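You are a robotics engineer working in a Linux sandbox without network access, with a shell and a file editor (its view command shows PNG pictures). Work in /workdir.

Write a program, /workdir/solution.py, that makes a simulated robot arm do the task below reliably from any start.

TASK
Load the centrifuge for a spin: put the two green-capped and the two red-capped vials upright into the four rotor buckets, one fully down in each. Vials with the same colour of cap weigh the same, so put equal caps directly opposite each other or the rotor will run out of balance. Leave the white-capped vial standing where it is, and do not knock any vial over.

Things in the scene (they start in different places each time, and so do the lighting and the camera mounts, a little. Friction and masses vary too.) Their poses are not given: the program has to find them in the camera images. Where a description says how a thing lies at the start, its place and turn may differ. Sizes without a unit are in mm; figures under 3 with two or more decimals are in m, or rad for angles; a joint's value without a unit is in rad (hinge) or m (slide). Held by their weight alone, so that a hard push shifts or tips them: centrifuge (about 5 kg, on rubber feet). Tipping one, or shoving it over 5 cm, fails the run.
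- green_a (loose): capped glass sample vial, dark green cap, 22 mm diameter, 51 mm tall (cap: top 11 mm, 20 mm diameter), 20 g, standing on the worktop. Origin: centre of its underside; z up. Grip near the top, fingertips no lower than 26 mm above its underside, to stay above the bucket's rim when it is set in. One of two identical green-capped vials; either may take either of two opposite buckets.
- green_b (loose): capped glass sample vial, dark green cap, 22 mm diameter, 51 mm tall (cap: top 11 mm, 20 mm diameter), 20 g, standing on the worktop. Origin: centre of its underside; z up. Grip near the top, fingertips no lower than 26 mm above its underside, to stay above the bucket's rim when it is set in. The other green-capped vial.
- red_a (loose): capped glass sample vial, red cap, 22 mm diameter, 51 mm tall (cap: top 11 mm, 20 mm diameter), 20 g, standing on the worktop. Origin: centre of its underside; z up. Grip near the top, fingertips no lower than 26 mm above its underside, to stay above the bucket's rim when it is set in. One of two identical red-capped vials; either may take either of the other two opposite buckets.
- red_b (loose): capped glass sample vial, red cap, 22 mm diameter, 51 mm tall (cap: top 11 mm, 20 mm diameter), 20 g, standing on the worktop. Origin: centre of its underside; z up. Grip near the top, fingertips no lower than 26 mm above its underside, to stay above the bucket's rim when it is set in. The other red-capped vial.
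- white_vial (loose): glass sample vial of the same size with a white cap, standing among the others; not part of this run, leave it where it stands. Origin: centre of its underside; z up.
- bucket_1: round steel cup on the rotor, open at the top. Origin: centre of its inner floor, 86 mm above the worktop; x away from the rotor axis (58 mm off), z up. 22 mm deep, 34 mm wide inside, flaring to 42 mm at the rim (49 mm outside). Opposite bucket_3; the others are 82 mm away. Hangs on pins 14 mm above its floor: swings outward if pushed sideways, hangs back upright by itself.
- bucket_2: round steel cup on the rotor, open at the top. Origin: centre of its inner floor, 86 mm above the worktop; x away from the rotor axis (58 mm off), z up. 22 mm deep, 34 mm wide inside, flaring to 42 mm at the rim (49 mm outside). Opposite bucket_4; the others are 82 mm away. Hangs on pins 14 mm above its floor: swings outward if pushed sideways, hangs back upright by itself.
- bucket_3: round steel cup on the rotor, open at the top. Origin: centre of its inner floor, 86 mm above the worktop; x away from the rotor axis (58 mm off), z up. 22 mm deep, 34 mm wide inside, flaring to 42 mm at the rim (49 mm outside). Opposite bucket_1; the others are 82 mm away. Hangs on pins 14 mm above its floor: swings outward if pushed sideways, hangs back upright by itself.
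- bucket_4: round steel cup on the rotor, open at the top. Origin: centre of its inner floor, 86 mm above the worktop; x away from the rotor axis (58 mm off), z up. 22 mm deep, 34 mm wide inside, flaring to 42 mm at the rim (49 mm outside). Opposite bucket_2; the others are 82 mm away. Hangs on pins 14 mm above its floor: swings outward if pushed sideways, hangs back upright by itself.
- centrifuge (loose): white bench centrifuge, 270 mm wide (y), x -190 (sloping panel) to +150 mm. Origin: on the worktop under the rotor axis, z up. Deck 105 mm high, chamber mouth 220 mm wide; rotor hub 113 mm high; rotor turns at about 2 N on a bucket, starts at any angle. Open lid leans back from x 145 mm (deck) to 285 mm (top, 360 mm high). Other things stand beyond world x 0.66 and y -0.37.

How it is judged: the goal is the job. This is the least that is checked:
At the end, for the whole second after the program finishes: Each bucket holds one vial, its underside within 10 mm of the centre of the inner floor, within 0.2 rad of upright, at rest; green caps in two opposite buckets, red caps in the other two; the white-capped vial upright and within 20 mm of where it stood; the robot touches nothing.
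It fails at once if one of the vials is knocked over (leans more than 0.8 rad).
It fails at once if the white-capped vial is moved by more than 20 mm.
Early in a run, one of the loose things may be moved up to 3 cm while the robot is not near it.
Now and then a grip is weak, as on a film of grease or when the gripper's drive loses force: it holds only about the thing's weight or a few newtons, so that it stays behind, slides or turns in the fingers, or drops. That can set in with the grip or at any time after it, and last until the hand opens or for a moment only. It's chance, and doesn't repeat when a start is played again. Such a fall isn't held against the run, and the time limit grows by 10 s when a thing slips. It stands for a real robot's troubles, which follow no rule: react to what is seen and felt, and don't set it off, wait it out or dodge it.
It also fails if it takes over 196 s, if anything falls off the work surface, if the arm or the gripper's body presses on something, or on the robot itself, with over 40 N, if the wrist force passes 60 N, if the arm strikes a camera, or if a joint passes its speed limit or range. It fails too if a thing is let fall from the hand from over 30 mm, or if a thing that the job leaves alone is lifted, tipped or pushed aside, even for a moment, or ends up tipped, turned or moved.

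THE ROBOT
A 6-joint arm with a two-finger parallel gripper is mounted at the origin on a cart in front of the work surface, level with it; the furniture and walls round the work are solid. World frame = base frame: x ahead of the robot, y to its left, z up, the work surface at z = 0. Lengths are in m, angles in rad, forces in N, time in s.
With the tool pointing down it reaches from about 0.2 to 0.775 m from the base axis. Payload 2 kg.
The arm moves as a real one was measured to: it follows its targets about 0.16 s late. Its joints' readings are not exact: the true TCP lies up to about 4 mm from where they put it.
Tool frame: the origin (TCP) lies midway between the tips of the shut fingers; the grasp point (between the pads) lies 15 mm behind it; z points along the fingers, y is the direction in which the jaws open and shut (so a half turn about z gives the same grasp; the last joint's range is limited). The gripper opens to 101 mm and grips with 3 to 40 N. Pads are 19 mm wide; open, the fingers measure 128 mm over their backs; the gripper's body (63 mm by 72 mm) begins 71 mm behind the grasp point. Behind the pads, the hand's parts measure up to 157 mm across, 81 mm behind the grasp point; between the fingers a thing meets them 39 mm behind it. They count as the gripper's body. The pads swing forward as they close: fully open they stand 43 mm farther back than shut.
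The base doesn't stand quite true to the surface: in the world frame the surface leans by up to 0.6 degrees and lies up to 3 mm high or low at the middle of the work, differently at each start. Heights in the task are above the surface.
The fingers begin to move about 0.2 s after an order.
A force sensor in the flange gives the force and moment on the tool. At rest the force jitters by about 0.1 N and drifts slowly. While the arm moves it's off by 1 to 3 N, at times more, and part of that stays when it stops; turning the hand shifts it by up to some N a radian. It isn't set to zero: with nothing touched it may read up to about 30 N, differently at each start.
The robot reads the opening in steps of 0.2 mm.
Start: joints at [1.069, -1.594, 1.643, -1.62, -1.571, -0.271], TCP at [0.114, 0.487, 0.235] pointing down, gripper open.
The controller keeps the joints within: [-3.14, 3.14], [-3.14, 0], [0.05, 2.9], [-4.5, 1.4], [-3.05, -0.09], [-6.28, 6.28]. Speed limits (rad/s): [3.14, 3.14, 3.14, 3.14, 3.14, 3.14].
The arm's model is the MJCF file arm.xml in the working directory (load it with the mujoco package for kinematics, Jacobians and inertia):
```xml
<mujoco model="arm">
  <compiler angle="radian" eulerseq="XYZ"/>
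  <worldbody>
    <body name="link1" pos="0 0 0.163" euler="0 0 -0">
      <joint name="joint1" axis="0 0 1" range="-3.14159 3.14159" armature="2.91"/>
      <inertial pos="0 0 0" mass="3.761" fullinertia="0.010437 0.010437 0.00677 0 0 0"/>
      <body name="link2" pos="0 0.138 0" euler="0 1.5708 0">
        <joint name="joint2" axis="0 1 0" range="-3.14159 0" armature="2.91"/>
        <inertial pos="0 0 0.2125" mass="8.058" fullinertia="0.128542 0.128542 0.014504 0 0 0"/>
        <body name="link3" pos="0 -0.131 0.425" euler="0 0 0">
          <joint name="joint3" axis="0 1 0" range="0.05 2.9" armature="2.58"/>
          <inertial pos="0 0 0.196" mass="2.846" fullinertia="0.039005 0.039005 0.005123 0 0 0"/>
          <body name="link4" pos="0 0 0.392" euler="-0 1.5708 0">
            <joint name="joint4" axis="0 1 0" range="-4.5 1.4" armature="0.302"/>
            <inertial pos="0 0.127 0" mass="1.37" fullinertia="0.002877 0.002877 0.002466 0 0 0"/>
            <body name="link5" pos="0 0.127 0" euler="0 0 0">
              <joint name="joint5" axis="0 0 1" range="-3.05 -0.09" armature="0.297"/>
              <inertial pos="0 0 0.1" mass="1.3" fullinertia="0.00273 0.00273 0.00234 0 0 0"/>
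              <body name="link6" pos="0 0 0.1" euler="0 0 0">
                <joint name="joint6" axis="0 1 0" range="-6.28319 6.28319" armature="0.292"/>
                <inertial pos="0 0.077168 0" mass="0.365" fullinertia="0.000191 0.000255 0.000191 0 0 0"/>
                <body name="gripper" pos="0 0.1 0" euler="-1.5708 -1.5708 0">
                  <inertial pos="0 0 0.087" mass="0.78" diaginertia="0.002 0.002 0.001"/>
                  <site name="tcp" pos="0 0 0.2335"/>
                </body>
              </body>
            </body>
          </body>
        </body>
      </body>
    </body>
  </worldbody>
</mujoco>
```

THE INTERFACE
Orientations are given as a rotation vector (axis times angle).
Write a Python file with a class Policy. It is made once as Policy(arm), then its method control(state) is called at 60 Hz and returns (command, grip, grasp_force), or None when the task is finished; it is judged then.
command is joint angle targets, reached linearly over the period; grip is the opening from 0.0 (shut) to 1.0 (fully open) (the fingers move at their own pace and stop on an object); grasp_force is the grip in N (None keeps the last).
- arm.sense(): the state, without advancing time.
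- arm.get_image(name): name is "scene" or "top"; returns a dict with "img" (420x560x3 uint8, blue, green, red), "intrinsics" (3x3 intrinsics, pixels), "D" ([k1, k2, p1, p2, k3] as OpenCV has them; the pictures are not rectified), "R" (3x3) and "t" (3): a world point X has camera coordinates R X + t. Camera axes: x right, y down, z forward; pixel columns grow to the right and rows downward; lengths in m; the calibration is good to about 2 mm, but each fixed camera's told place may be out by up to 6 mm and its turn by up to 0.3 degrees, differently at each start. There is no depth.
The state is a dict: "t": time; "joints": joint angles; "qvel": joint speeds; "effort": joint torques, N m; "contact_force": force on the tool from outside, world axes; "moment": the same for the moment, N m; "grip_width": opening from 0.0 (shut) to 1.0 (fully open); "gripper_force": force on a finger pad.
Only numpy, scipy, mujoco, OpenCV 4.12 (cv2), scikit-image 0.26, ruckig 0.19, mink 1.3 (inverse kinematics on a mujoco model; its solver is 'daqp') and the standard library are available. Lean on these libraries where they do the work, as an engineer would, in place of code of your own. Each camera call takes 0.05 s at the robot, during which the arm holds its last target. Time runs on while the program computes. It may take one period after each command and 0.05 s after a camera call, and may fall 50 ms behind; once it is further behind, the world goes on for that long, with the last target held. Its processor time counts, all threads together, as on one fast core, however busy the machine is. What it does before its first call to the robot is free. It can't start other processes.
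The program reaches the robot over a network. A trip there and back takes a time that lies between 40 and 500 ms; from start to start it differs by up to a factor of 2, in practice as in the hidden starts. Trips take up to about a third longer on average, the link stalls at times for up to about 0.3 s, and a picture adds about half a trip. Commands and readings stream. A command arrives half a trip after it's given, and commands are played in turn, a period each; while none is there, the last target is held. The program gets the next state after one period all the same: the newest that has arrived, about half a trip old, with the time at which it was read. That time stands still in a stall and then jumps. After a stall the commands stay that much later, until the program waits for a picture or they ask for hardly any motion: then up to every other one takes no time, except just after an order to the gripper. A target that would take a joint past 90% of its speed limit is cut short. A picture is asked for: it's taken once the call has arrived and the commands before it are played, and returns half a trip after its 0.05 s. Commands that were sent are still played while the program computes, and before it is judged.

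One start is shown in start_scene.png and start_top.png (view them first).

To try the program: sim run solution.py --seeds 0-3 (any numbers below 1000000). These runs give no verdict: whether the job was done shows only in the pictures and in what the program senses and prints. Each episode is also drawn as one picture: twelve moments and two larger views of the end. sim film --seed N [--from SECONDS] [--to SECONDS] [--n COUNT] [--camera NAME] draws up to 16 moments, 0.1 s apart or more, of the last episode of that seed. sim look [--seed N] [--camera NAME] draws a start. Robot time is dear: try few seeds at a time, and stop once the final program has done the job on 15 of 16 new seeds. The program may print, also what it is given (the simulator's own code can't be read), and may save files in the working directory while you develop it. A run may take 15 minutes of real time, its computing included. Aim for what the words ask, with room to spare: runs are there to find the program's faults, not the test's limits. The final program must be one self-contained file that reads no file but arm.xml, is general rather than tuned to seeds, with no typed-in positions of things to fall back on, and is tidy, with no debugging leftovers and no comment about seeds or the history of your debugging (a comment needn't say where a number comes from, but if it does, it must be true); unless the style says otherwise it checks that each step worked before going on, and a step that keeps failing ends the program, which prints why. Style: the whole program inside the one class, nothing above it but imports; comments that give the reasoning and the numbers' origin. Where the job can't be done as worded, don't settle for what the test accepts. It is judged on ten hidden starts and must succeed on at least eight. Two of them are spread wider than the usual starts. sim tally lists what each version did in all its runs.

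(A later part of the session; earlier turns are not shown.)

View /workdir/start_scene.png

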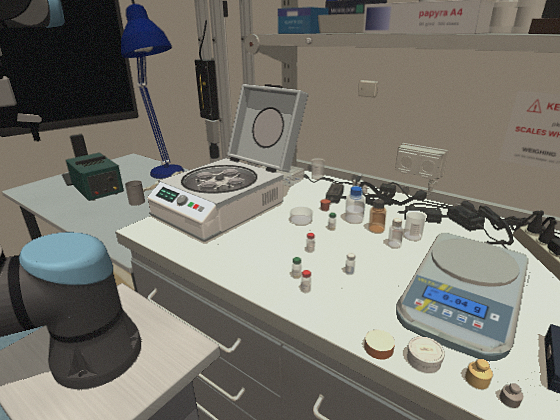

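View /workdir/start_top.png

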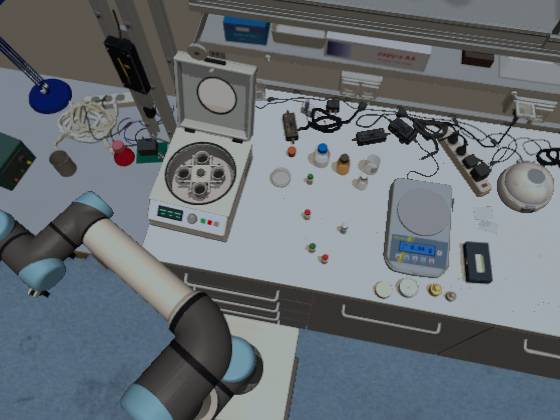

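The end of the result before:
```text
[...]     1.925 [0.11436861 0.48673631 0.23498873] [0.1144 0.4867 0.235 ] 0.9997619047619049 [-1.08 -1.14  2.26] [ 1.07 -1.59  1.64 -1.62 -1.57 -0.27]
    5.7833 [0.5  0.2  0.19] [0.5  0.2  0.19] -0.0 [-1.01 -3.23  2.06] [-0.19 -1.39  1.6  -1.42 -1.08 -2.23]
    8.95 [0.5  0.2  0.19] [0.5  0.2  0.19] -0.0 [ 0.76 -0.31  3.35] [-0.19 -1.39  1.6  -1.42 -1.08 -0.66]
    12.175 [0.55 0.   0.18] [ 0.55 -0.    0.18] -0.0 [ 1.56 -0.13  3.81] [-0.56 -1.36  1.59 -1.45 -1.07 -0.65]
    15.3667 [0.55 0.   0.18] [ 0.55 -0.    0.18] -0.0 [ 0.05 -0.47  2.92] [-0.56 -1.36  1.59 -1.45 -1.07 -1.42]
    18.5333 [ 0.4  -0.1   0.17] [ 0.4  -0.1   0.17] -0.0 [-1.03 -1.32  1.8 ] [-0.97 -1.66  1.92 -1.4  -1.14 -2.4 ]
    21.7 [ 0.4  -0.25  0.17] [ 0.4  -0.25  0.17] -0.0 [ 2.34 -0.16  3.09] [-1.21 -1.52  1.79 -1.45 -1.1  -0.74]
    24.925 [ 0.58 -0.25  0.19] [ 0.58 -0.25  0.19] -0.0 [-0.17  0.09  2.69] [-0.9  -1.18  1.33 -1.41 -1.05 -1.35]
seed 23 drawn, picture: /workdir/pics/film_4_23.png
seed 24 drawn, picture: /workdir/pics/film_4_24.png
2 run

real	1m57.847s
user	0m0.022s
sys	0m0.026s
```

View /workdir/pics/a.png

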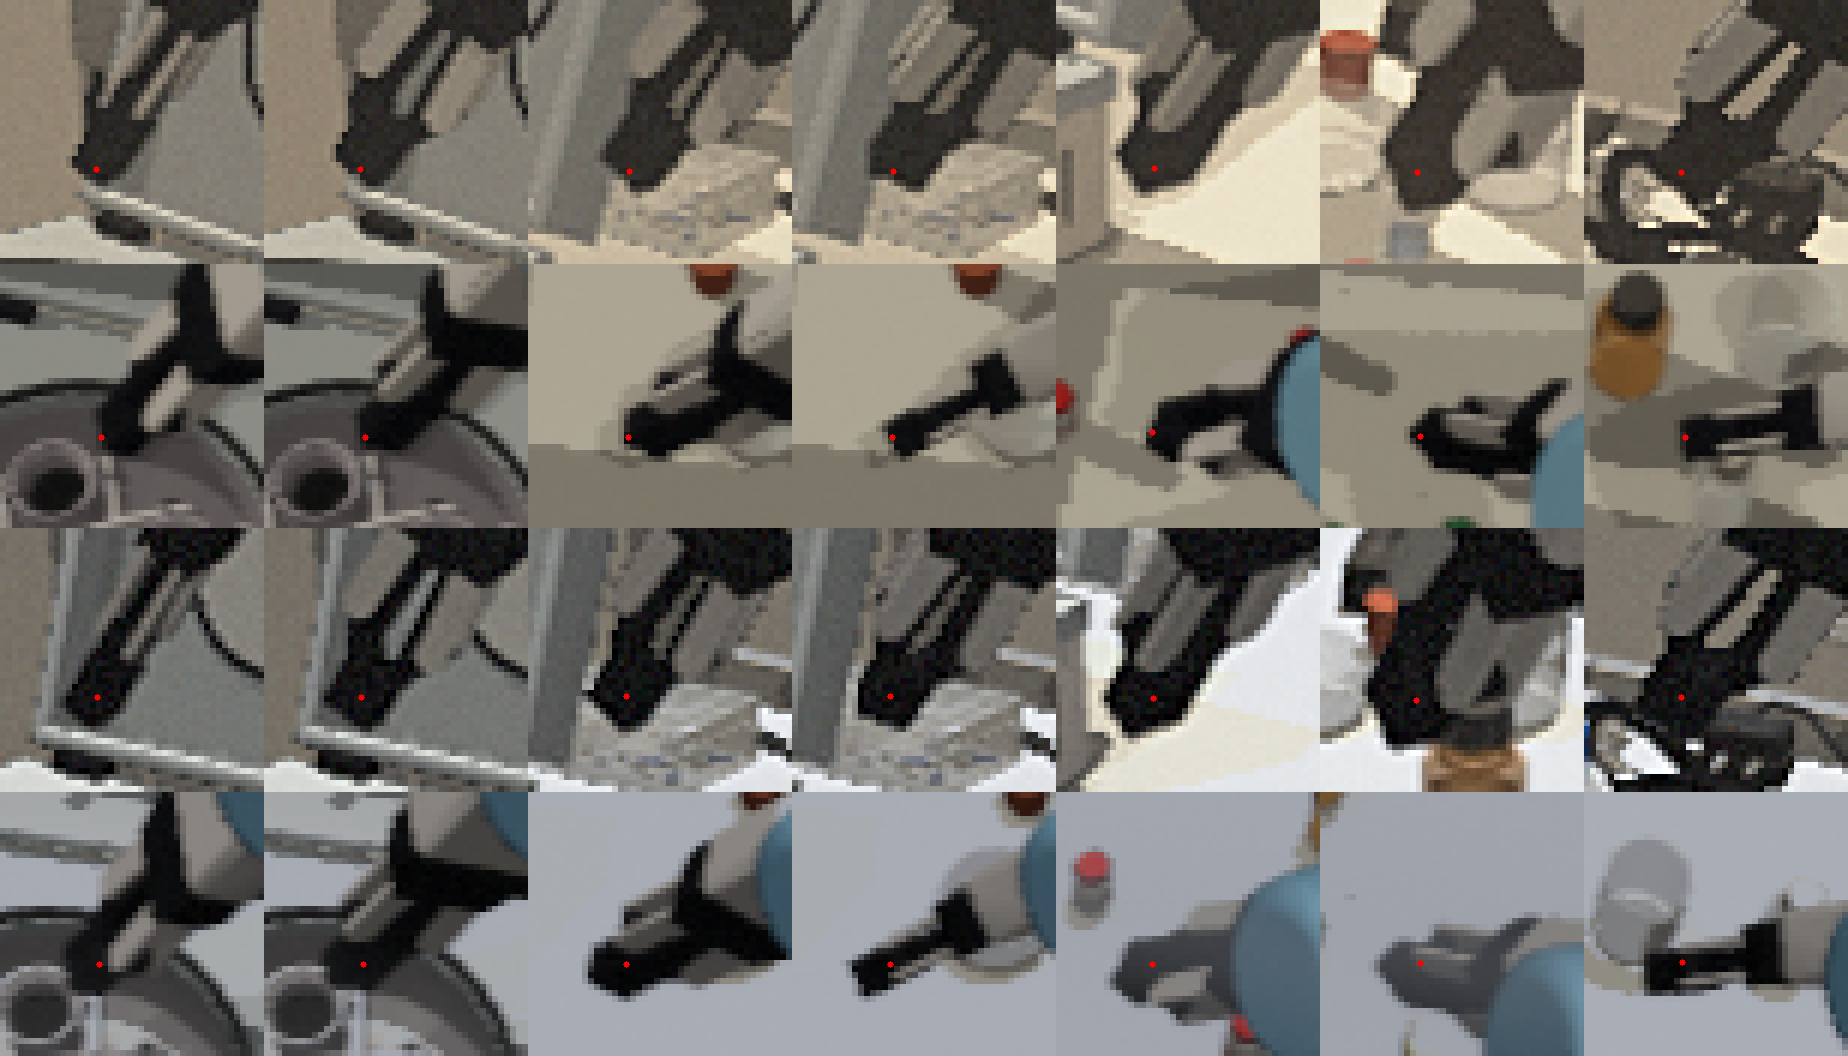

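```bash
cd /workdir; cat > dev/proto.py <<'E'
import pickle,cv2,numpy as np,glob,itertools
from scipy import ndimage as ndi, optimize as opt
def pr(c,X):
    P=np.asarray(X,float)@c['R'].T+c['t']; x=P[...,:2]/P[...,2:]; x=x*(1+c['D'][0]*(x*x).sum(-1,keepdims=True)); return x*c['intrinsics'][0,0]+c['intrinsics'][:2,2]
def bp(c,u,z):
    x=cv2.undistortPoints(np.array(u,float).reshape(-1,1,2),c['intrinsics'],c['D']).reshape(-1,2); d=np.c_[x,np.ones(len(x))]@c['R']; o=-c['R'].T@c['t']
    return (o+d*((z-o[2])/d[:,2:])).squeeze()
def samp(g,u): return ndi.map_coordinates(g,[u[...,1],u[...,0]],order=1,mode='nearest')
def grey(c): return cv2.GaussianBlur(c['img'].astype(np.float32).mean(2),(0,0),.6)
def slide(score,r):
    b=np.zeros(2)
    for st,rr in((1,r),(.3,1.2),(.07,.28)):
        a=np.arange(-rr,rr+1e-6,st); S=b+np.stack(np.meshgrid(a,a),-1).reshape(-1,2); v=score(S[:,None]); b=S[v.argmax()]
    return b,v.max()
def tip(c,p,R,hx,hy,dz=0):
    box=np.array(list(itertools.product((-hx,hx),(-hy,hy),(-.06,dz))))
    U=pr(c,p+box@R.T); h=cv2.convexHull(U.astype(np.float32),returnPoints=False).ravel()
    P=[];N=[]
    for i,j in zip(h,np.roll(h,-1)):
        L=np.linalg.norm(U[j]-U[i]); n=max(2,int(L*2)); f=(np.arange(n)+.5)/n; k=box[i,2]+(box[j,2]-box[i,2])*f>-.02
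        e=(U[j]-U[i])/L; P+=list((U[i]+f[:,None]*(U[j]-U[i]))[k]); N+=[[e[1],-e[0]]]*k.sum()
    P=np.array(P);N=np.array(N); g=grey(c)
    def sc(S):
        o=samp(g,P+S+.7*N); i=samp(g,P+S-.7*N); d=o-i
        return (np.sign(d)*np.sqrt(abs(d)+4)-2*np.sign(d)).mean(-1)
    return slide(sc,8)+(P,)
def ring(c,ctr,r,z,rng=7):
    a=np.linspace(0,2*np.pi,120,endpoint=False); e=np.c_[np.cos(a),np.sin(a),0*a]; P=pr(c,np.r_[ctr[:2],z]+r*e)
    T=np.roll(P,-1,0)-np.roll(P,1,0); N=np.c_[T[:,1],-T[:,0]]/np.linalg.norm(T,axis=1)[:,None]; g=grey(c)
    def sc(S):
        m=samp(g,P+S); return ((np.minimum(samp(g,P+S+2*N),samp(g,P+S-2*N))-m)).mean(-1)
    return slide(sc,rng)+(P,)
if __name__=='__main__':
  D=[pickle.load(open(f,'rb'))[0] for f in sorted(glob.glob('data/tilt*'))]
  D0=pickle.load(open('data/probe.pkl','rb'))[0]
  for hx in(.0085,.0095,.0105):
    print(hx,[round(np.mean([tip(d[n],*d['fk'],hx,hy)[1] for S in D for d in S[2:] for n in('scene','top')]),3) for hy in(.011,.012,.013,.0135,.014,.015)])
  rows=[]
  for S in D:
    for n in('scene','top'):
      T=[]
      for d in S[2:]:
        s,v,P=tip(d[n],*d['fk'],.0095,.013); print(n,s.round(2),round(v,1))
        x,y=np.round(pr(d[n],d['fk'][0])).astype(int); im=cv2.resize(d[n]['img'][y-16:y+16,x-16:x+16],None,fx=8,fy=8,interpolation=cv2.INTER_NEAREST)
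        for u in P+s: cv2.circle(im,(int((u[0]-x+16.5)*8),int((u[1]-y+16.5)*8)),1,(0,0,255),-1)
        T.append(im)
      rows.append(np.hstack(T))
  cv2.imwrite('pics/a.png',np.vstack(rows))
  rows=[]
  for S in D+[D0]:
    c=S[0]['top']; gx,gy=np.meshgrid(np.arange(.85,.2,-.002),np.arange(.55,-.45,-.002),indexing='ij')
    U=pr(c,np.dstack([gx,gy,0*gx+.105])).astype(np.float32); im=cv2.remap(c['img'],U,None,cv2.INTER_LINEAR); rows.append(im)
    g=im.mean(2).astype(np.float32); bh=cv2.morphologyEx(g,cv2.MORPH_BLACKHAT,np.ones((7,7)))
    k=np.zeros((121,121),np.float32); cv2.circle(k,(60,60),56,1,2); r=cv2.filter2D(np.minimum(bh,30),-1,k/k.sum()); i=np.unravel_index(r.argmax(),r.shape); ctr=np.array([gx[i],gy[i]]); print(ctr,r.max())
    for n in('top','scene'):
        print(n,[(rr,)+tuple(np.round(np.r_[ring(S[0][n],ctr,rr,.105)[:2]],1).tolist()) for rr in(.109,.110,.111,.112,.113,.114,.115)])
  cv2.imwrite('pics/b.png',cv2.resize(np.vstack(rows),None,fx=2,fy=2))
E
python dev/proto.py
```

View /workdir/pics/a.png

View /workdir/pics/b.png

```text
0.0085 [np.float32(5.765), np.float32(5.948), np.float32(5.949), np.float32(5.877), np.float32(5.766), np.float32(5.466)]
0.0095 [np.float32(5.912), np.float32(6.037), np.float32(5.978), np.float32(5.88), np.float32(5.744), np.float32(5.421)]
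0.0105 [np.float32(5.909), np.float32(5.976), np.float32(5.865), np.float32(5.744), np.float32(5.594), np.float32(5.281)]
scene [ 0.07 -0.14] 5.6
scene [ 0.07 -0.14] 5.8
scene [ 0.3  -0.37] 5.9
scene [ 0.3  -0.44] 5.8
scene [ 0.23 -0.23] 7.6
scene [0.07 0.47] 6.5
scene [0.21 0.23] 4.9
top [ 2.47 -0.54] 4.0
top [ 2.44 -0.3 ] 4.0
top [ 2.77 -0.37] 6.3
top [ 2.86 -0.3 ] 5.8
top [ 2.37 -0.07] 6.0
top [2.37 0.3 ] 6.5
top [2.77 0.7 ] 4.4
scene [-1.46  2.53] 5.8
scene [-1.7   2.63] 5.9
scene [-1.44  1.93] 7.0
scene [-1.16  1.79] 7.0
scene [-1.84  1.77] 9.1
scene [-2.37  2.14] 6.6
scene [-4.3   4.77] 4.8
top [-2.56  1.37] 4.5
top [-2.63  1.46] 4.5
top [-2.63  1.46] 7.6
top [-2.4   1.54] 7.2
top [-3.    1.54] 5.9
top [-3.    1.63] 5.8
top [-2.63  2.14] 6.6
[0.458 0.218] 21.88131
top [(0.109, 1.7, -0.3, 5.0), (0.11, 1.2, -0.4, 6.0), (0.111, 0.8, 0.1, 9.4), (0.112, 0.1, 0.5, 20.9), (0.113, -0.1, 0.3, 27.8), (0.114, -0.2, 0.3, 30.8), (0.115, -0.3, 0.4, 28.4)]
scene [(0.109, -1.4, -1.5, 25.8), (0.11, -1.8, -1.5, 28.3), (0.111, -2.4, -1.5, 31.3), (0.112, -2.8, -1.4, 35.8), (0.113, -3.2, -1.4, 40.2), (0.114, -3.2, -1.4, 40.8), (0.115, -3.2, -1.3, 37.7)]
[0.454 0.236] 22.59564
top [(0.109, 0.8, 2.6, 19.6), (0.11, 0.8, 2.2, 20.7), (0.111, 0.6, 1.9, 20.3), (0.112, 0.5, 1.4, 21.0), (0.113, 0.4, 0.9, 25.8), (0.114, 0.3, 0.5, 32.5), (0.115, 0.3, 0.3, 32.2)]
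scene [(0.109, -0.2, 1.1, 11.2), (0.11, 0.2, 1.1, 14.2), (0.111, 1.4, 0.6, 19.8), (0.112, 1.5, 0.6, 27.1), (0.113, 1.6, 0.7, 32.8), (0.114, 1.8, 0.8, 36.7), (0.115, 1.7, 0.8, 35.6)]
[0.474 0.25 ] 22.039253
top [(0.109, 0.8, 2.4, 11.7), (0.11, 0.7, 2.1, 11.9), (0.111, 0.7, 1.7, 10.4), (0.112, 0.2, 0.8, 18.2), (0.113, 0.1, 0.6, 29.6), (0.114, -0.1, 0.4, 36.9), (0.115, -0.1, 0.2, 37.7)]
scene [(0.109, 0.3, -2.1, 16.8), (0.11, 0.0, -2.1, 18.4), (0.111, -0.4, -2.2, 19.4), (0.112, -2.1, -2.4, 23.0), (0.113, -1.9, -2.3, 28.8), (0.114, -2.0, -2.3, 32.4), (0.115, -1.9, -2.2, 33.3)]
```

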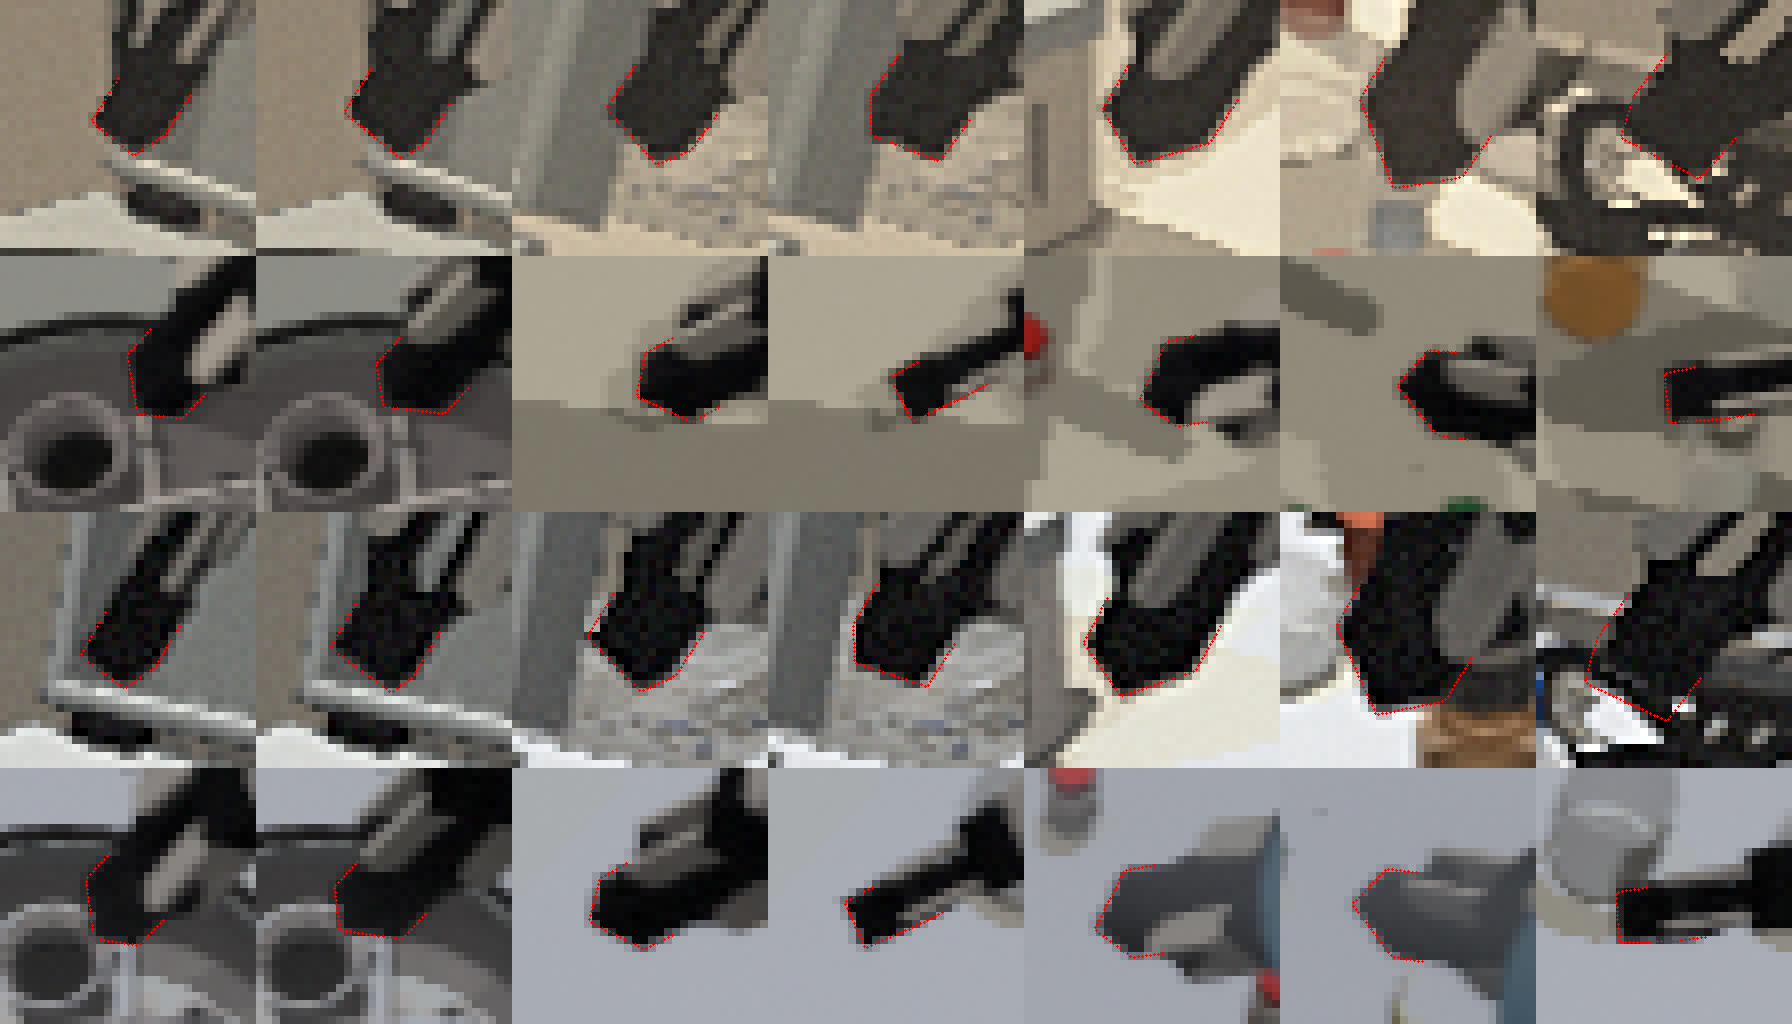

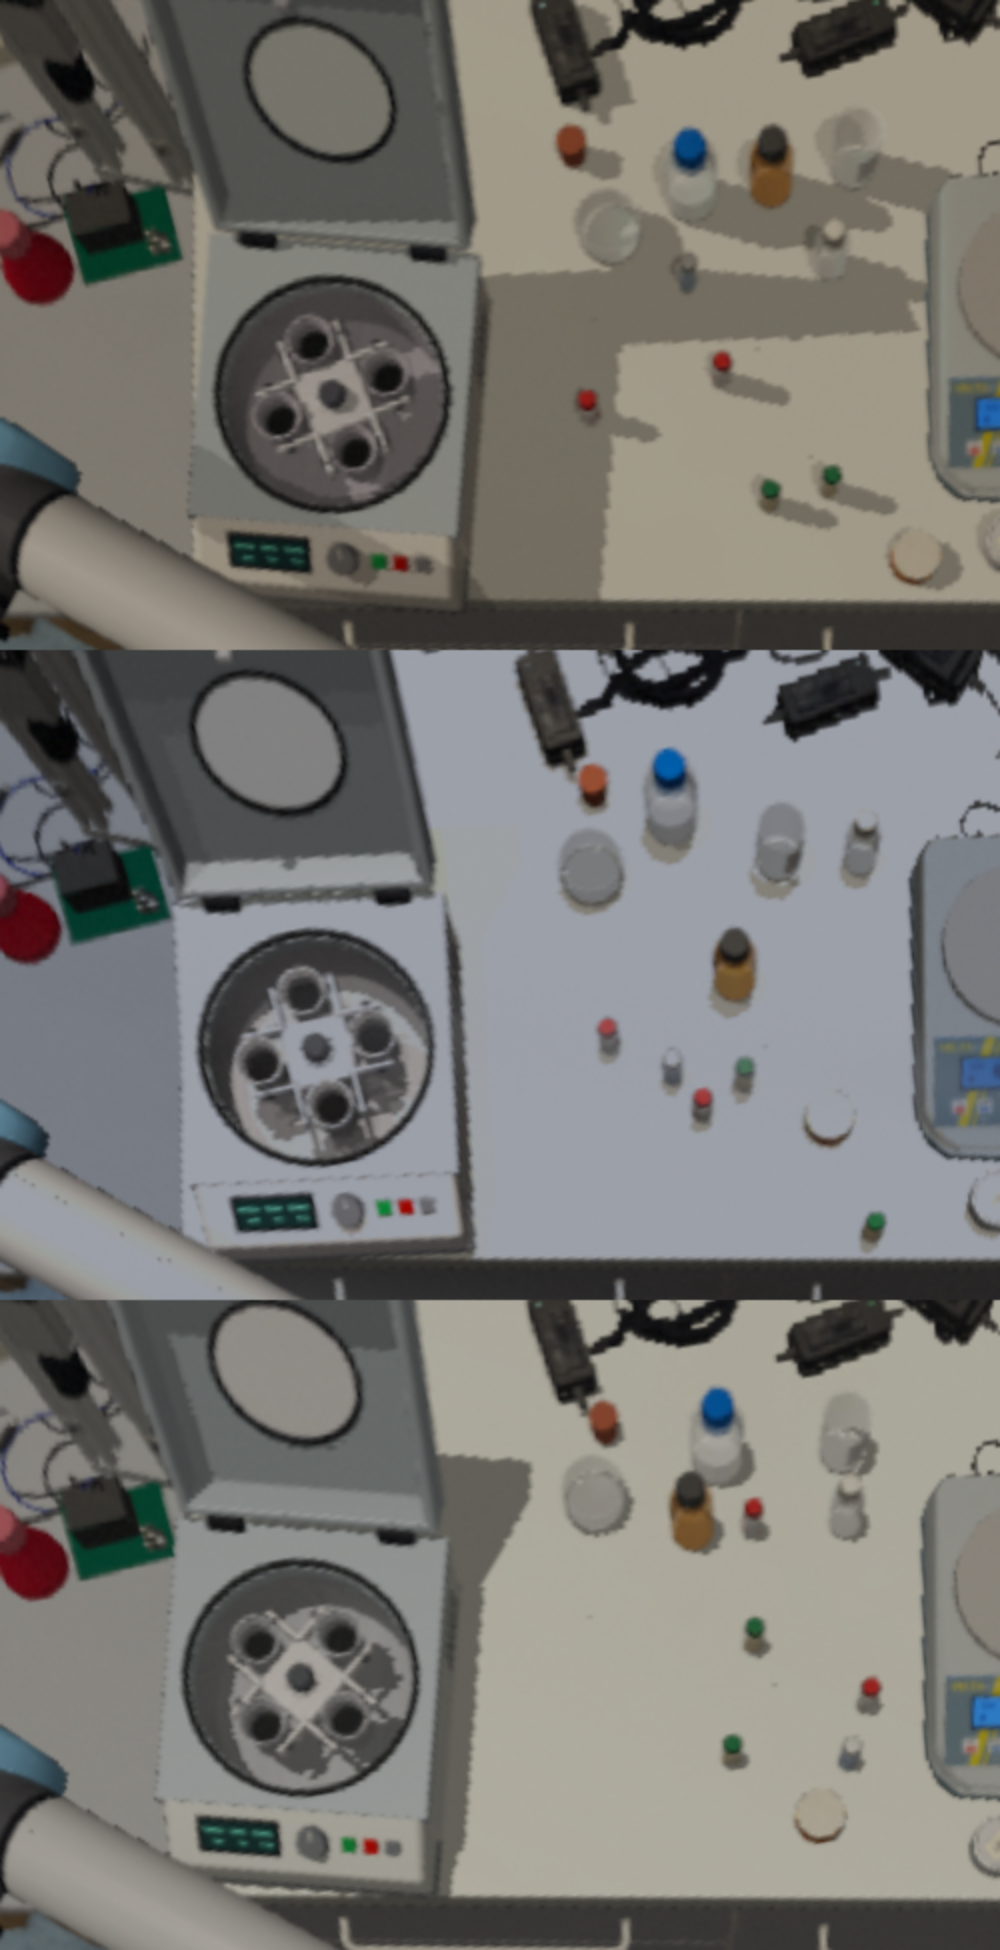

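```bash
cd /workdir; cat > dev/proto2.py <<'E'
import sys; sys.path.insert(0,'dev')
from proto import *
D=[pickle.load(open(f,'rb'))[0] for f in sorted(glob.glob('data/tilt*'))]+[pickle.load(open('data/probe.pkl','rb'))[0]]
def circ(c,r,n=24):
    a=np.linspace(0,2*np.pi,n,endpoint=False); return c+r*np.c_[np.cos(a),np.sin(a),0*a]
def outline(g,U,rng):
    U=cv2.convexHull(U.astype(np.float32))[:,0]; P=[];N=[]
    for a,b in zip(U,np.roll(U,-1,0)):
        L=np.linalg.norm(b-a)
        if L<.2: continue
        n=max(1,round(L*2)); f=(np.arange(n)+.5)/n; e=(b-a)/L; P+=list(a+f[:,None]*(b-a)); N+=[[e[1],-e[0]]]*n
    P=np.array(P);N=np.array(N)
    def sc(S):
        d=samp(g,P+S+.7*N)-samp(g,P+S-.7*N); return (np.sign(d)*(np.sqrt(abs(d)+4)-2)).mean(-1)
    return slide(sc,rng)
for S,ctr in zip(D,([.458,.218],[.454,.236],[.474,.25])):
    c=S[0]['top']; s=ring(c,np.array(ctr),.1143,.106)[0]; C=bp(c,pr(c,np.r_[ctr,.106])+s,.106); g=grey(c)
    A=np.radians(np.arange(0,360,2.)); v=np.array([samp(g,pr(c,circ(np.r_[C[:2]+.058*np.array([np.cos(a),np.sin(a)]),.093],.009))).mean() for a in A]); a0=A[v.reshape(4,-1).sum(0).argmin()]
    print(C,np.degrees(a0))
    for rf,h,rh in((.017,0,.017),(.017,.008,.017),(.017,.014,.017),(.017,.022,.021),(.016,.022,.021),(.015,.022,.021),(.014,0,.014),(.016,.014,.017),(.018,.022,.021)):
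        E=[];V=[]
        for k in range(4):
            a=a0+k*np.pi/2; B=np.r_[C[:2]+.058*np.array([np.cos(a),np.sin(a)]),.086]
            U=cv2.intersectConvexConvex(pr(c,circ(B,rf)).astype(np.float32),pr(c,circ(B+[0,0,h+1e-4],rh)).astype(np.float32))[1][:,0]
            s,v=outline(g,U,2); E.append(bp(c,pr(c,B)+s,.086)[:2]-C[:2]); V.append(v)
        E=np.array(E); print(rf,h,rh,np.mean(V).round(2),(E.mean(0)*1e3).round(1),(np.linalg.norm(E-E.mean(0),axis=1)*1e3).round(1),np.degrees(np.arctan2(*(E-E.mean(0)).T[::-1])).round(1)%90)
c0={n:D[2][0][n] for n in('top','scene')}
def chroma(img,c):
    gx,gy=np.meshgrid(np.linspace(.35,.6,15),np.linspace(-.35,0,15)); U=pr(c,np.dstack([gx,gy,0*gx])).round().astype(int); w=np.median(img[U[...,1],U[...,0]].reshape(-1,3),0)
    return img.astype(np.float32)*(w.mean()/w),w
for s in range(1,25):
  for n in('top','scene'):
    f,w=chroma(cv2.imread(f'looks/{n}_{s}.png'),c0[n]); f=cv2.GaussianBlur(f,(0,0),.6); b,g,r=f.transpose(2,0,1); o=[]
    for col,m in(('R',r-g-1.5*np.maximum(g-b,0)),('G',g-np.maximum(r,b))):
        lab,k=ndi.label(m>(20 if col=='R' else 10))
        for i,sl in enumerate(ndi.find_objects(lab)):
            mm=np.where(lab[sl]==i+1,m[sl],0); wt=mm>mm.max()/2
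            if wt.sum()<6: continue
            y,x=ndi.center_of_mass(wt); X=bp(c0[n],[x+sl[1].start,y+sl[0].start],.047)
            if .2<X[0]<.85 and -.55<X[1]<(.12 if n=='top' else .1): bb,gg,rr=f[sl][wt].mean(0); o.append(f'{col}({X[0]:.2f},{X[1]:.2f}) a{wt.sum()} p{mm.max():.0f} h{(gg-bb)/abs(rr-gg):.2f}')
    print(s,n[0],int(w.mean()),' | '.join(o))
E
python dev/proto2.py
```

```text
[0.45630004 0.21835022 0.106     ] 22.0
0.017 0 0.017 4.15 [5.9 5.2] [59.1 58.9 59.2 59. ] [21.8 21.7 21.7 21.8]
0.017 0.008 0.017 4.46 [2.6 2.8] [58.5 58.3 58.8 58.4] [21.6 21.7 21.6 21.9]
0.017 0.014 0.017 4.65 [0.7 1.5] [58.3 58.4 58.4 58.1] [21.4 21.8 21.7 21.9]
0.017 0.022 0.021 4.53 [1.2 1.9] [58.2 58.2 58.1 58.3] [21.6 21.9 21.5 21.8]
0.016 0.022 0.021 4.57 [1.4 1.9] [58.2 58.2 58.1 58. ] [21.6 21.8 21.8 21.6]
0.015 0.022 0.021 4.59 [1.5 1.9] [58.4 58.2 58.2 58.1] [21.4 21.8 21.5 21.6]
0.014 0 0.014 4.43 [3.7 2.6] [58.8 58.9 58.9 58.4] [21.3 21.8 21.8 21.9]
0.016 0.014 0.017 4.64 [0.9 1.6] [58.4 58.4 58.5 58.1] [21.3 21.8 21.6 21.9]
0.018 0.022 0.021 4.44 [0.9 2.1] [58.1 58.4 58.3 58.4] [21.6 21.8 21.6 22.1]
[0.45230538 0.2345385  0.106     ] 14.0
0.017 0 0.017 4.77 [6.9 4.6] [59.  58.8 59.3 58.9] [14.3 13.5 14.2 13.9]
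0.017 0.008 0.017 4.6 [4.  2.8] [58.5 58.5 58.6 58.7] [14.4 13.6 14.2 13.6]
0.017 0.014 0.017 4.32 [1.5 1.4] [58.3 58.5 58.3 58.5] [14.5 13.5 14.4 13.5]
0.017 0.022 0.021 4.34 [2.2 1.6] [57.8 58.3 57.8 58.5] [14.2 13.7 14.  13.7]
0.016 0.022 0.021 4.16 [2.2 1.8] [58.  58.4 58.1 58.7] [14.5 13.8 14.2 13.9]
0.015 0.022 0.021 4.07 [2.  1.7] [58.2 58.4 58.  58.6] [14.3 13.9 14.1 13.6]
0.014 0 0.014 3.97 [4.5 3.4] [58.9 58.5 58.9 58.1] [14.4 13.5 14.8 13.5]
0.016 0.014 0.017 4.16 [1.5 1.6] [58.3 58.3 58.2 58.7] [14.5 13.5 14.2 13.4]
0.018 0.022 0.021 4.49 [2.2 1.5] [58.1 58.4 58.2 58.6] [14.1 13.7 13.9 13.8]
[0.47250405 0.24961521 0.106     ] 50.0
0.017 0 0.017 4.26 [6.2 5.1] [59.2 59.  59.6 58.9] [49.4 49.2 49.5 49.6]
0.017 0.008 0.017 4.42 [3.  2.9] [58.7 58.6 59.1 58.8] [49.6 49.2 49.3 49.6]
0.017 0.014 0.017 4.48 [0.8 1.4] [58.4 58.3 58.6 58.3] [49.5 49.2 49.5 49.4]
0.017 0.022 0.021 4.4 [1.4 1.7] [58.3 58.3 58.4 58.4] [49.5 49.1 49.4 49.2]
0.016 0.022 0.021 4.38 [1.7 1.8] [58.3 58.3 58.2 58.1] [49.4 49.2 49.6 49.1]
0.015 0.022 0.021 4.35 [1.8 2. ] [58.4 58.3 58.4 58. ] [49.4 49.1 49.7 49.1]
0.014 0 0.014 4.22 [3.7 3.2] [58.8 58.3 59.  58.8] [49.5 49.4 49.1 49.6]
0.016 0.014 0.017 4.43 [1.3 1.5] [58.5 58.4 58.6 58.3] [49.4 49.2 49.6 49.3]
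0.018 0.022 0.021 4.38 [1.3 1.8] [58.2 58.4 58.4 58.4] [49.6 49.2 49.7 49.4]
1 t 159 R(0.78,0.01) a43 p27 h0.36 | R(0.72,-0.20) a17 p106 h0.02 | R(0.46,-0.04) a20 p106 h0.03 | R(0.47,-0.52) a6 p45 h-0.02 | G(0.59,-0.15) a19 p32 h0.63 | G(0.50,-0.24) a22 p33 h0.65
1 s 195 R(0.68,-0.06) a40 p48 h0.21 | R(0.64,-0.25) a19 p113 h-0.04 | R(0.41,-0.08) a25 p120 h-0.03 | R(0.38,-0.45) a12 p81 h-0.03 | R(0.38,-0.55) a14 p88 h-0.02 | G(0.53,-0.19) a17 p32 h0.55 | G(0.44,-0.28) a31 p30 h0.54
2 t 176 R(0.75,-0.00) a19 p22 h0.28 | R(0.62,-0.22) a19 p118 h0.01 | R(0.43,-0.22) a20 p117 h0.02 | R(0.46,-0.52) a6 p48 h-0.06 | G(0.65,-0.05) a16 p35 h0.61 | G(0.52,-0.18) a20 p35 h0.63
2 s 208 R(0.67,-0.05) a67 p31 h0.20 | R(0.58,-0.23) a19 p124 h-0.01 | R(0.39,-0.22) a30 p131 h-0.02 | R(0.40,-0.42) a11 p89 h-0.01 | R(0.40,-0.52) a16 p101 h-0.02 | G(0.63,-0.05) a13 p28 h0.57 | G(0.48,-0.18) a21 p32 h0.57
3 t 164 R(0.79,-0.07) a48 p32 h0.31 | R(0.53,-0.08) a17 p113 h0.00 | R(0.49,-0.28) a21 p113 h0.01 | R(0.44,-0.53) a8 p54 h-0.08 | G(0.62,-0.21) a18 p32 h0.61 | G(0.45,-0.07) a18 p31 h0.60
3 s 205 R(0.69,-0.14) a36 p43 h0.24 | R(0.65,-0.16) a7 p24 h0.18 | R(0.49,-0.12) a19 p120 h-0.02 | R(0.43,-0.31) a30 p122 h-0.02 | R(0.37,-0.45) a12 p84 h-0.04 | G(0.55,-0.25) a19 p32 h0.62 | G(0.41,-0.10) a18 p32 h0.60
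4 t 173 R(0.72,0.00) a53 p33 h0.39 | R(0.61,-0.02) a19 p128 h0.04 | R(0.39,-0.11) a22 p130 h0.04 | R(0.43,-0.41) a6 p50 h0.04 | R(0.44,-0.52) a7 p48 h-0.06 | G(0.47,-0.05) a20 p48 h0.76 | G(0.47,-0.11) a19 p48 h0.74
4 s 205 R(0.71,-0.04) a32 p52 h0.23 | R(0.61,-0.04) a14 p121 h0.01 | R(0.38,-0.13) a23 p124 h0.01 | R(0.39,-0.43) a11 p79 h-0.02 | R(0.39,-0.54) a15 p91 h-0.02 | G(0.47,-0.06) a17 p31 h0.77 | G(0.46,-0.13) a20 p31 h0.78
5 t 169 R(0.75,-0.04) a49 p35 h0.37 | R(0.55,-0.08) a19 p127 h0.05 | R(0.51,-0.27) a19 p127 h0.04 | R(0.44,-0.52) a8 p51 h-0.22 | G(0.56,-0.20) a17 p47 h0.76 | G(0.46,-0.20) a18 p47 h0.77
5 s 223 R(0.64,-0.12) a34 p58 h0.28 | R(0.49,-0.14) a16 p166 h0.02 | R(0.44,-0.32) a27 p164 h0.02 | R(0.37,-0.46) a9 p91 h0.03 | G(0.50,-0.25) a19 p50 h0.79 | G(0.40,-0.25) a28 p47 h0.81
6 t 151 R(0.79,-0.04) a47 p32 h0.30 | R(0.57,-0.15) a18 p94 h0.01 | R(0.49,0.11) a13 p105 h0.02 | R(0.43,-0.20) a21 p96 h0.01 | R(0.43,-0.51) a6 p35 h-0.02 | G(0.51,-0.04) a17 p29 h0.75 | G(0.45,-0.06) a19 p29 h0.74
6 s 211 R(0.69,-0.10) a50 p45 h0.20 | R(0.51,-0.20) a17 p120 h0.00 | R(0.37,-0.26) a30 p117 h0.00 | R(0.38,-0.45) a13 p84 h-0.11 | G(0.44,-0.09) a18 p29 h0.72 | G(0.38,-0.11) a20 p30 h0.69
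7 t 154 R(0.79,0.01) a46 p32 h0.35 | R(0.66,-0.22) a17 p116 h0.02 | R(0.52,-0.16) a18 p117 h0.02 | R(0.47,-0.41) a6 p47 h-0.02 | R(0.48,-0.51) a6 p42 h-0.15 | G(0.50,-0.24) a21 p36 h0.69 | G(0.35,-0.30) a22 p36 h0.68
7 s 225 R(0.66,-0.09) a27 p49 h0.26 | R(0.56,-0.26) a15 p136 h0.02 | R(0.45,-0.20) a18 p134 h0.02 | R(0.38,-0.43) a14 p86 h0.06 | R(0.39,-0.53) a16 p95 h0.05 | G(0.42,-0.28) a25 p36 h0.76 | G(0.29,-0.32) a39 p37 h0.71
8 t 170 R(0.77,-0.04) a54 p39 h0.35 | R(0.52,-0.14) a20 p127 h0.05 | R(0.46,-0.52) a6 p44 h-0.29 | R(0.36,-0.36) a25 p128 h0.05 | G(0.52,-0.22) a20 p46 h0.79 | G(0.45,-0.23) a21 p46 h0.79
8 s 209 R(0.67,-0.11) a32 p57 h0.18 | R(0.60,-0.34) a12 p25 h0.02 | R(0.46,-0.18) a19 p127 h0.01 | R(0.37,-0.43) a11 p74 h-0.04 | R(0.30,-0.38) a42 p133 h0.00 | R(0.37,-0.53) a14 p81 h-0.04 | G(0.45,-0.26) a21 p29 h0.78 | G(0.39,-0.26) a25 p28 h0.75
9 t 169 R(0.75,-0.04) a47 p32 h0.36 | R(0.53,-0.10) a17 p127 h0.03 | R(0.46,0.10) a17 p122 h0.06 | R(0.47,-0.26) a19 p127 h0.03 | R(0.42,-0.52) a7 p51 h-0.11 | G(0.53,-0.02) a18 p40 h0.70 | G(0.48,-0.20) a19 p41 h0.69
9 s 226 R(0.68,-0.06) a34 p55 h0.25 | R(0.50,-0.11) a16 p152 h0.01 | R(0.44,-0.28) a24 p158 h-0.00 | R(0.39,-0.44) a10 p92 h-0.01 | R(0.39,-0.55) a15 p100 h-0.01 | G(0.49,-0.03) a17 p39 h0.74 | G(0.45,-0.21) a23 p41 h0.69
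10 t 164 R(0.76,-0.03) a41 p29 h0.33 | R(0.53,-0.16) a16 p91 h0.02 | R(0.43,0.10) a19 p93 h0.01 | R(0.47,-0.50) a6 p34 h-0.08 | R(0.34,-0.27) a22 p93 h0.02 | G(0.65,-0.14) a16 p29 h0.67 | G(0.47,-0.04) a21 p26 h0.70 | G(0.52,-0.43) a19 p17 h2.15 | G(0.52,-0.39) a23 p18 h1.45 | G(0.46,-0.42) a25 p17 h1.97
10 s 193 R(0.68,-0.11) a70 p35 h0.18 | R(0.50,-0.20) a23 p91 h-0.02 | R(0.30,-0.30) a48 p95 h-0.01 | R(0.39,-0.43) a10 p76 h-0.04 | R(0.39,-0.53) a16 p89 h-0.02 | G(0.60,-0.19) a17 p22 h0.62 | G(0.45,-0.07) a15 p22 h0.61
11 t 163 R(0.73,-0.06) a44 p29 h0.34 | R(0.40,-0.31) a19 p111 h0.01 | R(0.36,-0.22) a22 p113 h0.01 | R(0.42,-0.52) a8 p50 h-0.06 | G(0.54,-0.33) a18 p32 h0.62 | G(0.48,-0.18) a19 p33 h0.64
11 s 171 R(0.67,-0.13) a54 p36 h0.22 | R(0.35,-0.26) a39 p107 h-0.02 | R(0.38,-0.35) a49 p104 h-0.03 | R(0.38,-0.45) a12 p68 h-0.05 | G(0.46,-0.22) a26 p27 h0.58 | G(0.51,-0.37) a29 p27 h0.59
12 t 170 R(0.74,0.00) a49 p34 h0.33 | R(0.60,-0.32) a15 p123 h0.02 | R(0.46,-0.24) a20 p126 h0.02 | R(0.42,-0.50) a6 p50 h-0.17 | G(0.63,-0.00) a16 p37 h0.66 | G(0.55,-0.21) a19 p37 h0.66
12 s 205 R(0.70,-0.05) a31 p42 h0.17 | R(0.57,-0.36) a23 p132 h-0.02 | R(0.43,-0.29) a28 p130 h-0.01 | R(0.39,-0.45) a12 p87 h-0.01 | R(0.38,-0.55) a17 p90 h-0.02 | G(0.62,-0.03) a10 p23 h0.67 | G(0.53,-0.25) a21 p32 h0.62
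13 t 162 R(0.77,-0.04) a41 p27 h0.30 | R(0.59,-0.09) a19 p85 h0.01 | R(0.47,-0.15) a18 p84 h0.02 | R(0.45,-0.53) a9 p49 h-0.09 | G(0.60,-0.22) a19 p25 h0.68 | G(0.49,-0.22) a20 p25 h0.69
13 s 196 R(0.70,-0.06) a44 p41 h0.24 | R(0.65,-0.09) a8 p26 h0.15 | R(0.55,-0.09) a16 p113 h-0.03 | R(0.44,-0.15) a22 p118 h-0.01 | R(0.40,-0.43) a11 p80 h-0.03 | R(0.39,-0.54) a17 p86 h-0.02 | G(0.56,-0.22) a21 p28 h0.56 | G(0.45,-0.23) a26 p31 h0.59
14 t 163 R(0.76,-0.03) a46 p31 h0.33 | R(0.49,-0.24) a20 p113 h0.01 | R(0.42,-0.22) a21 p112 h0.01 | R(0.36,0.12) a16 p140 h0.06 | R(0.43,-0.53) a7 p38 h-0.06 | G(0.66,-0.21) a16 p32 h0.60 | G(0.44,-0.12) a22 p33 h0.62 | G(0.49,-0.42) a12 p14 h1.67 | G(0.50,-0.46) a7 p12 h1.66 | G(0.42,-0.44) a10 p14 h2.19
14 s 181 R(0.67,-0.10) a30 p34 h0.20 | R(0.44,-0.27) a29 p81 h-0.01 | R(0.38,-0.25) a31 p81 h-0.00 | R(0.38,-0.45) a12 p68 h-0.03 | R(0.38,-0.55) a15 p78 h-0.03 | G(0.60,-0.25) a13 p20 h0.64 | G(0.40,-0.15) a22 p19 h0.67
15 t 173 R(0.75,0.05) a48 p35 h0.32 | R(0.58,-0.12) a18 p105 h0.02 | R(0.48,-0.11) a18 p104 h0.02 | R(0.42,-0.42) a6 p41 h0.05 | R(0.43,-0.53) a7 p46 h-0.03 | G(0.68,-0.12) a12 p36 h0.78 | G(0.60,-0.18) a17 p35 h0.78
15 s 211 R(0.67,0.02) a6 p45 h0.08 | R(0.54,-0.13) a16 p136 h0.00 | R(0.46,-0.12) a17 p149 h0.01 | R(0.39,-0.43) a13 p82 h-0.03 | R(0.39,-0.53) a13 p93 h-0.02 | G(0.64,-0.13) a15 p35 h0.72 | G(0.56,-0.19) a15 p40 h0.71
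16 t 172 R(0.77,-0.04) a46 p33 h0.37 | R(0.64,-0.19) a17 p131 h0.04 | R(0.59,-0.33) a17 p129 h0.04 | R(0.44,-0.42) a6 p48 h-0.02 | R(0.44,-0.52) a8 p48 h-0.16 | G(0.55,-0.04) a17 p44 h0.72 | G(0.46,-0.20) a20 p44 h0.72
16 s 215 R(0.70,-0.10) a39 p51 h0.24 | R(0.59,-0.22) a13 p146 h0.01 | R(0.54,-0.36) a22 p148 h0.00 | R(0.39,-0.43) a12 p84 h0.00 | R(0.38,-0.53) a14 p92 h0.02 | G(0.52,-0.07) a16 p39 h0.76 | G(0.42,-0.22) a23 p40 h0.71
17 t 149 R(0.80,-0.03) a48 p34 h0.26 | R(0.53,-0.22) a18 p86 h0.04 | R(0.46,-0.19) a19 p85 h0.04 | R(0.34,0.12) a21 p100 h0.05 | G(0.60,-0.23) a17 p23 h0.78 | G(0.52,-0.28) a21 p23 h0.78
17 s 207 R(0.70,-0.09) a85 p50 h0.19 | R(0.49,-0.24) a28 p131 h-0.03 | R(0.42,-0.21) a31 p133 h-0.03 | R(0.40,-0.44) a10 p93 h-0.01 | R(0.40,-0.54) a15 p101 h-0.02 | G(0.55,-0.25) a21 p31 h0.60 | G(0.48,-0.29) a28 p31 h0.59
18 t 160 R(0.75,-0.02) a44 p31 h0.32 | R(0.56,-0.08) a18 p109 h0.01 | R(0.51,-0.03) a20 p108 h0.02 | R(0.44,-0.52) a6 p43 h-0.03 | G(0.47,-0.20) a19 p33 h0.63 | G(0.41,-0.21) a22 p32 h0.62
18 s 214 R(0.65,-0.09) a30 p46 h0.21 | R(0.50,-0.13) a15 p113 h0.00 | R(0.45,-0.08) a16 p117 h0.00 | R(0.37,-0.46) a12 p85 h-0.01 | G(0.41,-0.24) a23 p28 h0.73 | G(0.36,-0.26) a28 p28 h0.71
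19 t 159 R(0.76,-0.06) a45 p32 h0.31 | R(0.44,-0.02) a18 p90 h0.02 | R(0.41,-0.15) a19 p98 h0.01 | R(0.44,-0.51) a6 p39 h-0.36 | G(0.66,-0.13) a18 p30 h0.62 | G(0.50,-0.45) a9 p13 h1.57 | G(0.39,-0.23) a20 p31 h0.65
19 s 178 R(0.67,-0.15) a50 p35 h0.24 | R(0.41,-0.06) a22 p106 h-0.03 | R(0.37,-0.20) a29 p111 h-0.02 | R(0.37,-0.45) a10 p75 h-0.02 | R(0.36,-0.54) a16 p78 h-0.02 | G(0.60,-0.19) a15 p27 h0.58 | G(0.35,-0.27) a33 p28 h0.57
20 t 141 R(0.78,-0.03) a44 p27 h0.33 | R(0.57,-0.13) a19 p96 h0.01 | R(0.46,-0.05) a22 p99 h0.01 | R(0.47,-0.51) a9 p44 h-0.08 | G(0.51,-0.24) a17 p17 h0.71 | G(0.42,-0.16) a23 p23 h0.68
20 s 178 R(0.70,-0.09) a81 p36 h0.21 | R(0.53,-0.16) a28 p104 h-0.03 | R(0.43,-0.07) a35 p107 h-0.03 | R(0.41,-0.43) a10 p75 h-0.04 | R(0.42,-0.53) a14 p84 h-0.01 | G(0.47,-0.26) a35 p27 h0.56 | G(0.39,-0.18) a39 p28 h0.56
21 t 168 R(0.73,-0.04) a45 p34 h0.26 | R(0.53,-0.07) a18 p95 h0.01 | R(0.51,-0.15) a18 p102 h0.01 | R(0.42,-0.50) a7 p44 h-0.13 | G(0.44,-0.18) a17 p30 h0.69 | G(0.41,-0.11) a17 p27 h0.67
21 s 229 R(0.68,-0.11) a36 p47 h0.27 | R(0.65,-0.13) a13 p23 h0.25 | R(0.51,-0.12) a15 p149 h0.00 | R(0.50,-0.20) a17 p153 h0.01 | R(0.38,-0.44) a12 p95 h0.03 | R(0.37,-0.54) a17 p100 h0.03 | G(0.40,-0.15) a23 p42 h0.66 | G(0.42,-0.23) a25 p41 h0.67
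22 t 171 R(0.70,0.02) a52 p33 h0.38 | R(0.61,-0.15) a20 p131 h0.03 | R(0.46,0.10) a14 p165 h0.03 | R(0.47,-0.26) a21 p130 h0.04 | R(0.41,-0.51) a7 p46 h-0.19 | G(0.59,-0.27) a17 p44 h0.74 | G(0.45,0.12) a14 p83 h0.68 | G(0.37,-0.23) a21 p45 h0.74
22 s 204 R(0.65,-0.02) a25 p54 h0.18 | R(0.59,-0.17) a15 p105 h-0.00 | R(0.45,-0.28) a24 p112 h0.00 | R(0.39,-0.44) a11 p65 h-0.04 | R(0.39,-0.54) a15 p75 h-0.06 | G(0.57,-0.29) a14 p25 h0.82 | G(0.37,-0.25) a31 p24 h0.73
23 t 150 R(0.76,0.03) a42 p28 h0.34 | R(0.54,-0.13) a17 p103 h0.02 | R(0.49,0.00) a20 p106 h0.01 | R(0.45,-0.50) a8 p48 h-0.07 | G(0.42,-0.25) a21 p30 h0.62 | G(0.40,-0.19) a20 p31 h0.63
23 s 208 R(0.71,-0.05) a52 p45 h0.18 | R(0.49,-0.03) a15 p114 h-0.02 | R(0.51,-0.17) a18 p112 h-0.02 | R(0.40,-0.43) a10 p84 h-0.04 | R(0.39,-0.54) a17 p93 h-0.02 | G(0.38,-0.22) a25 p29 h0.65 | G(0.39,-0.29) a29 p27 h0.63
24 t 161 R(0.79,-0.05) a53 p33 h0.38 | R(0.53,-0.06) a18 p93 h0.01 | R(0.45,-0.16) a21 p104 h0.02 | R(0.43,-0.53) a7 p38 h-0.04 | G(0.48,-0.20) a18 p29 h0.76 | G(0.32,-0.34) a23 p47 h0.72
24 s 218 R(0.67,-0.08) a34 p48 h0.31 | R(0.46,-0.08) a16 p158 h0.03 | R(0.40,-0.17) a21 p162 h0.03 | R(0.39,-0.44) a10 p81 h-0.00 | R(0.39,-0.54) a15 p90 h0.01 | G(0.43,-0.22) a18 p50 h0.78 | G(0.28,-0.35) a47 p49 h0.73
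```

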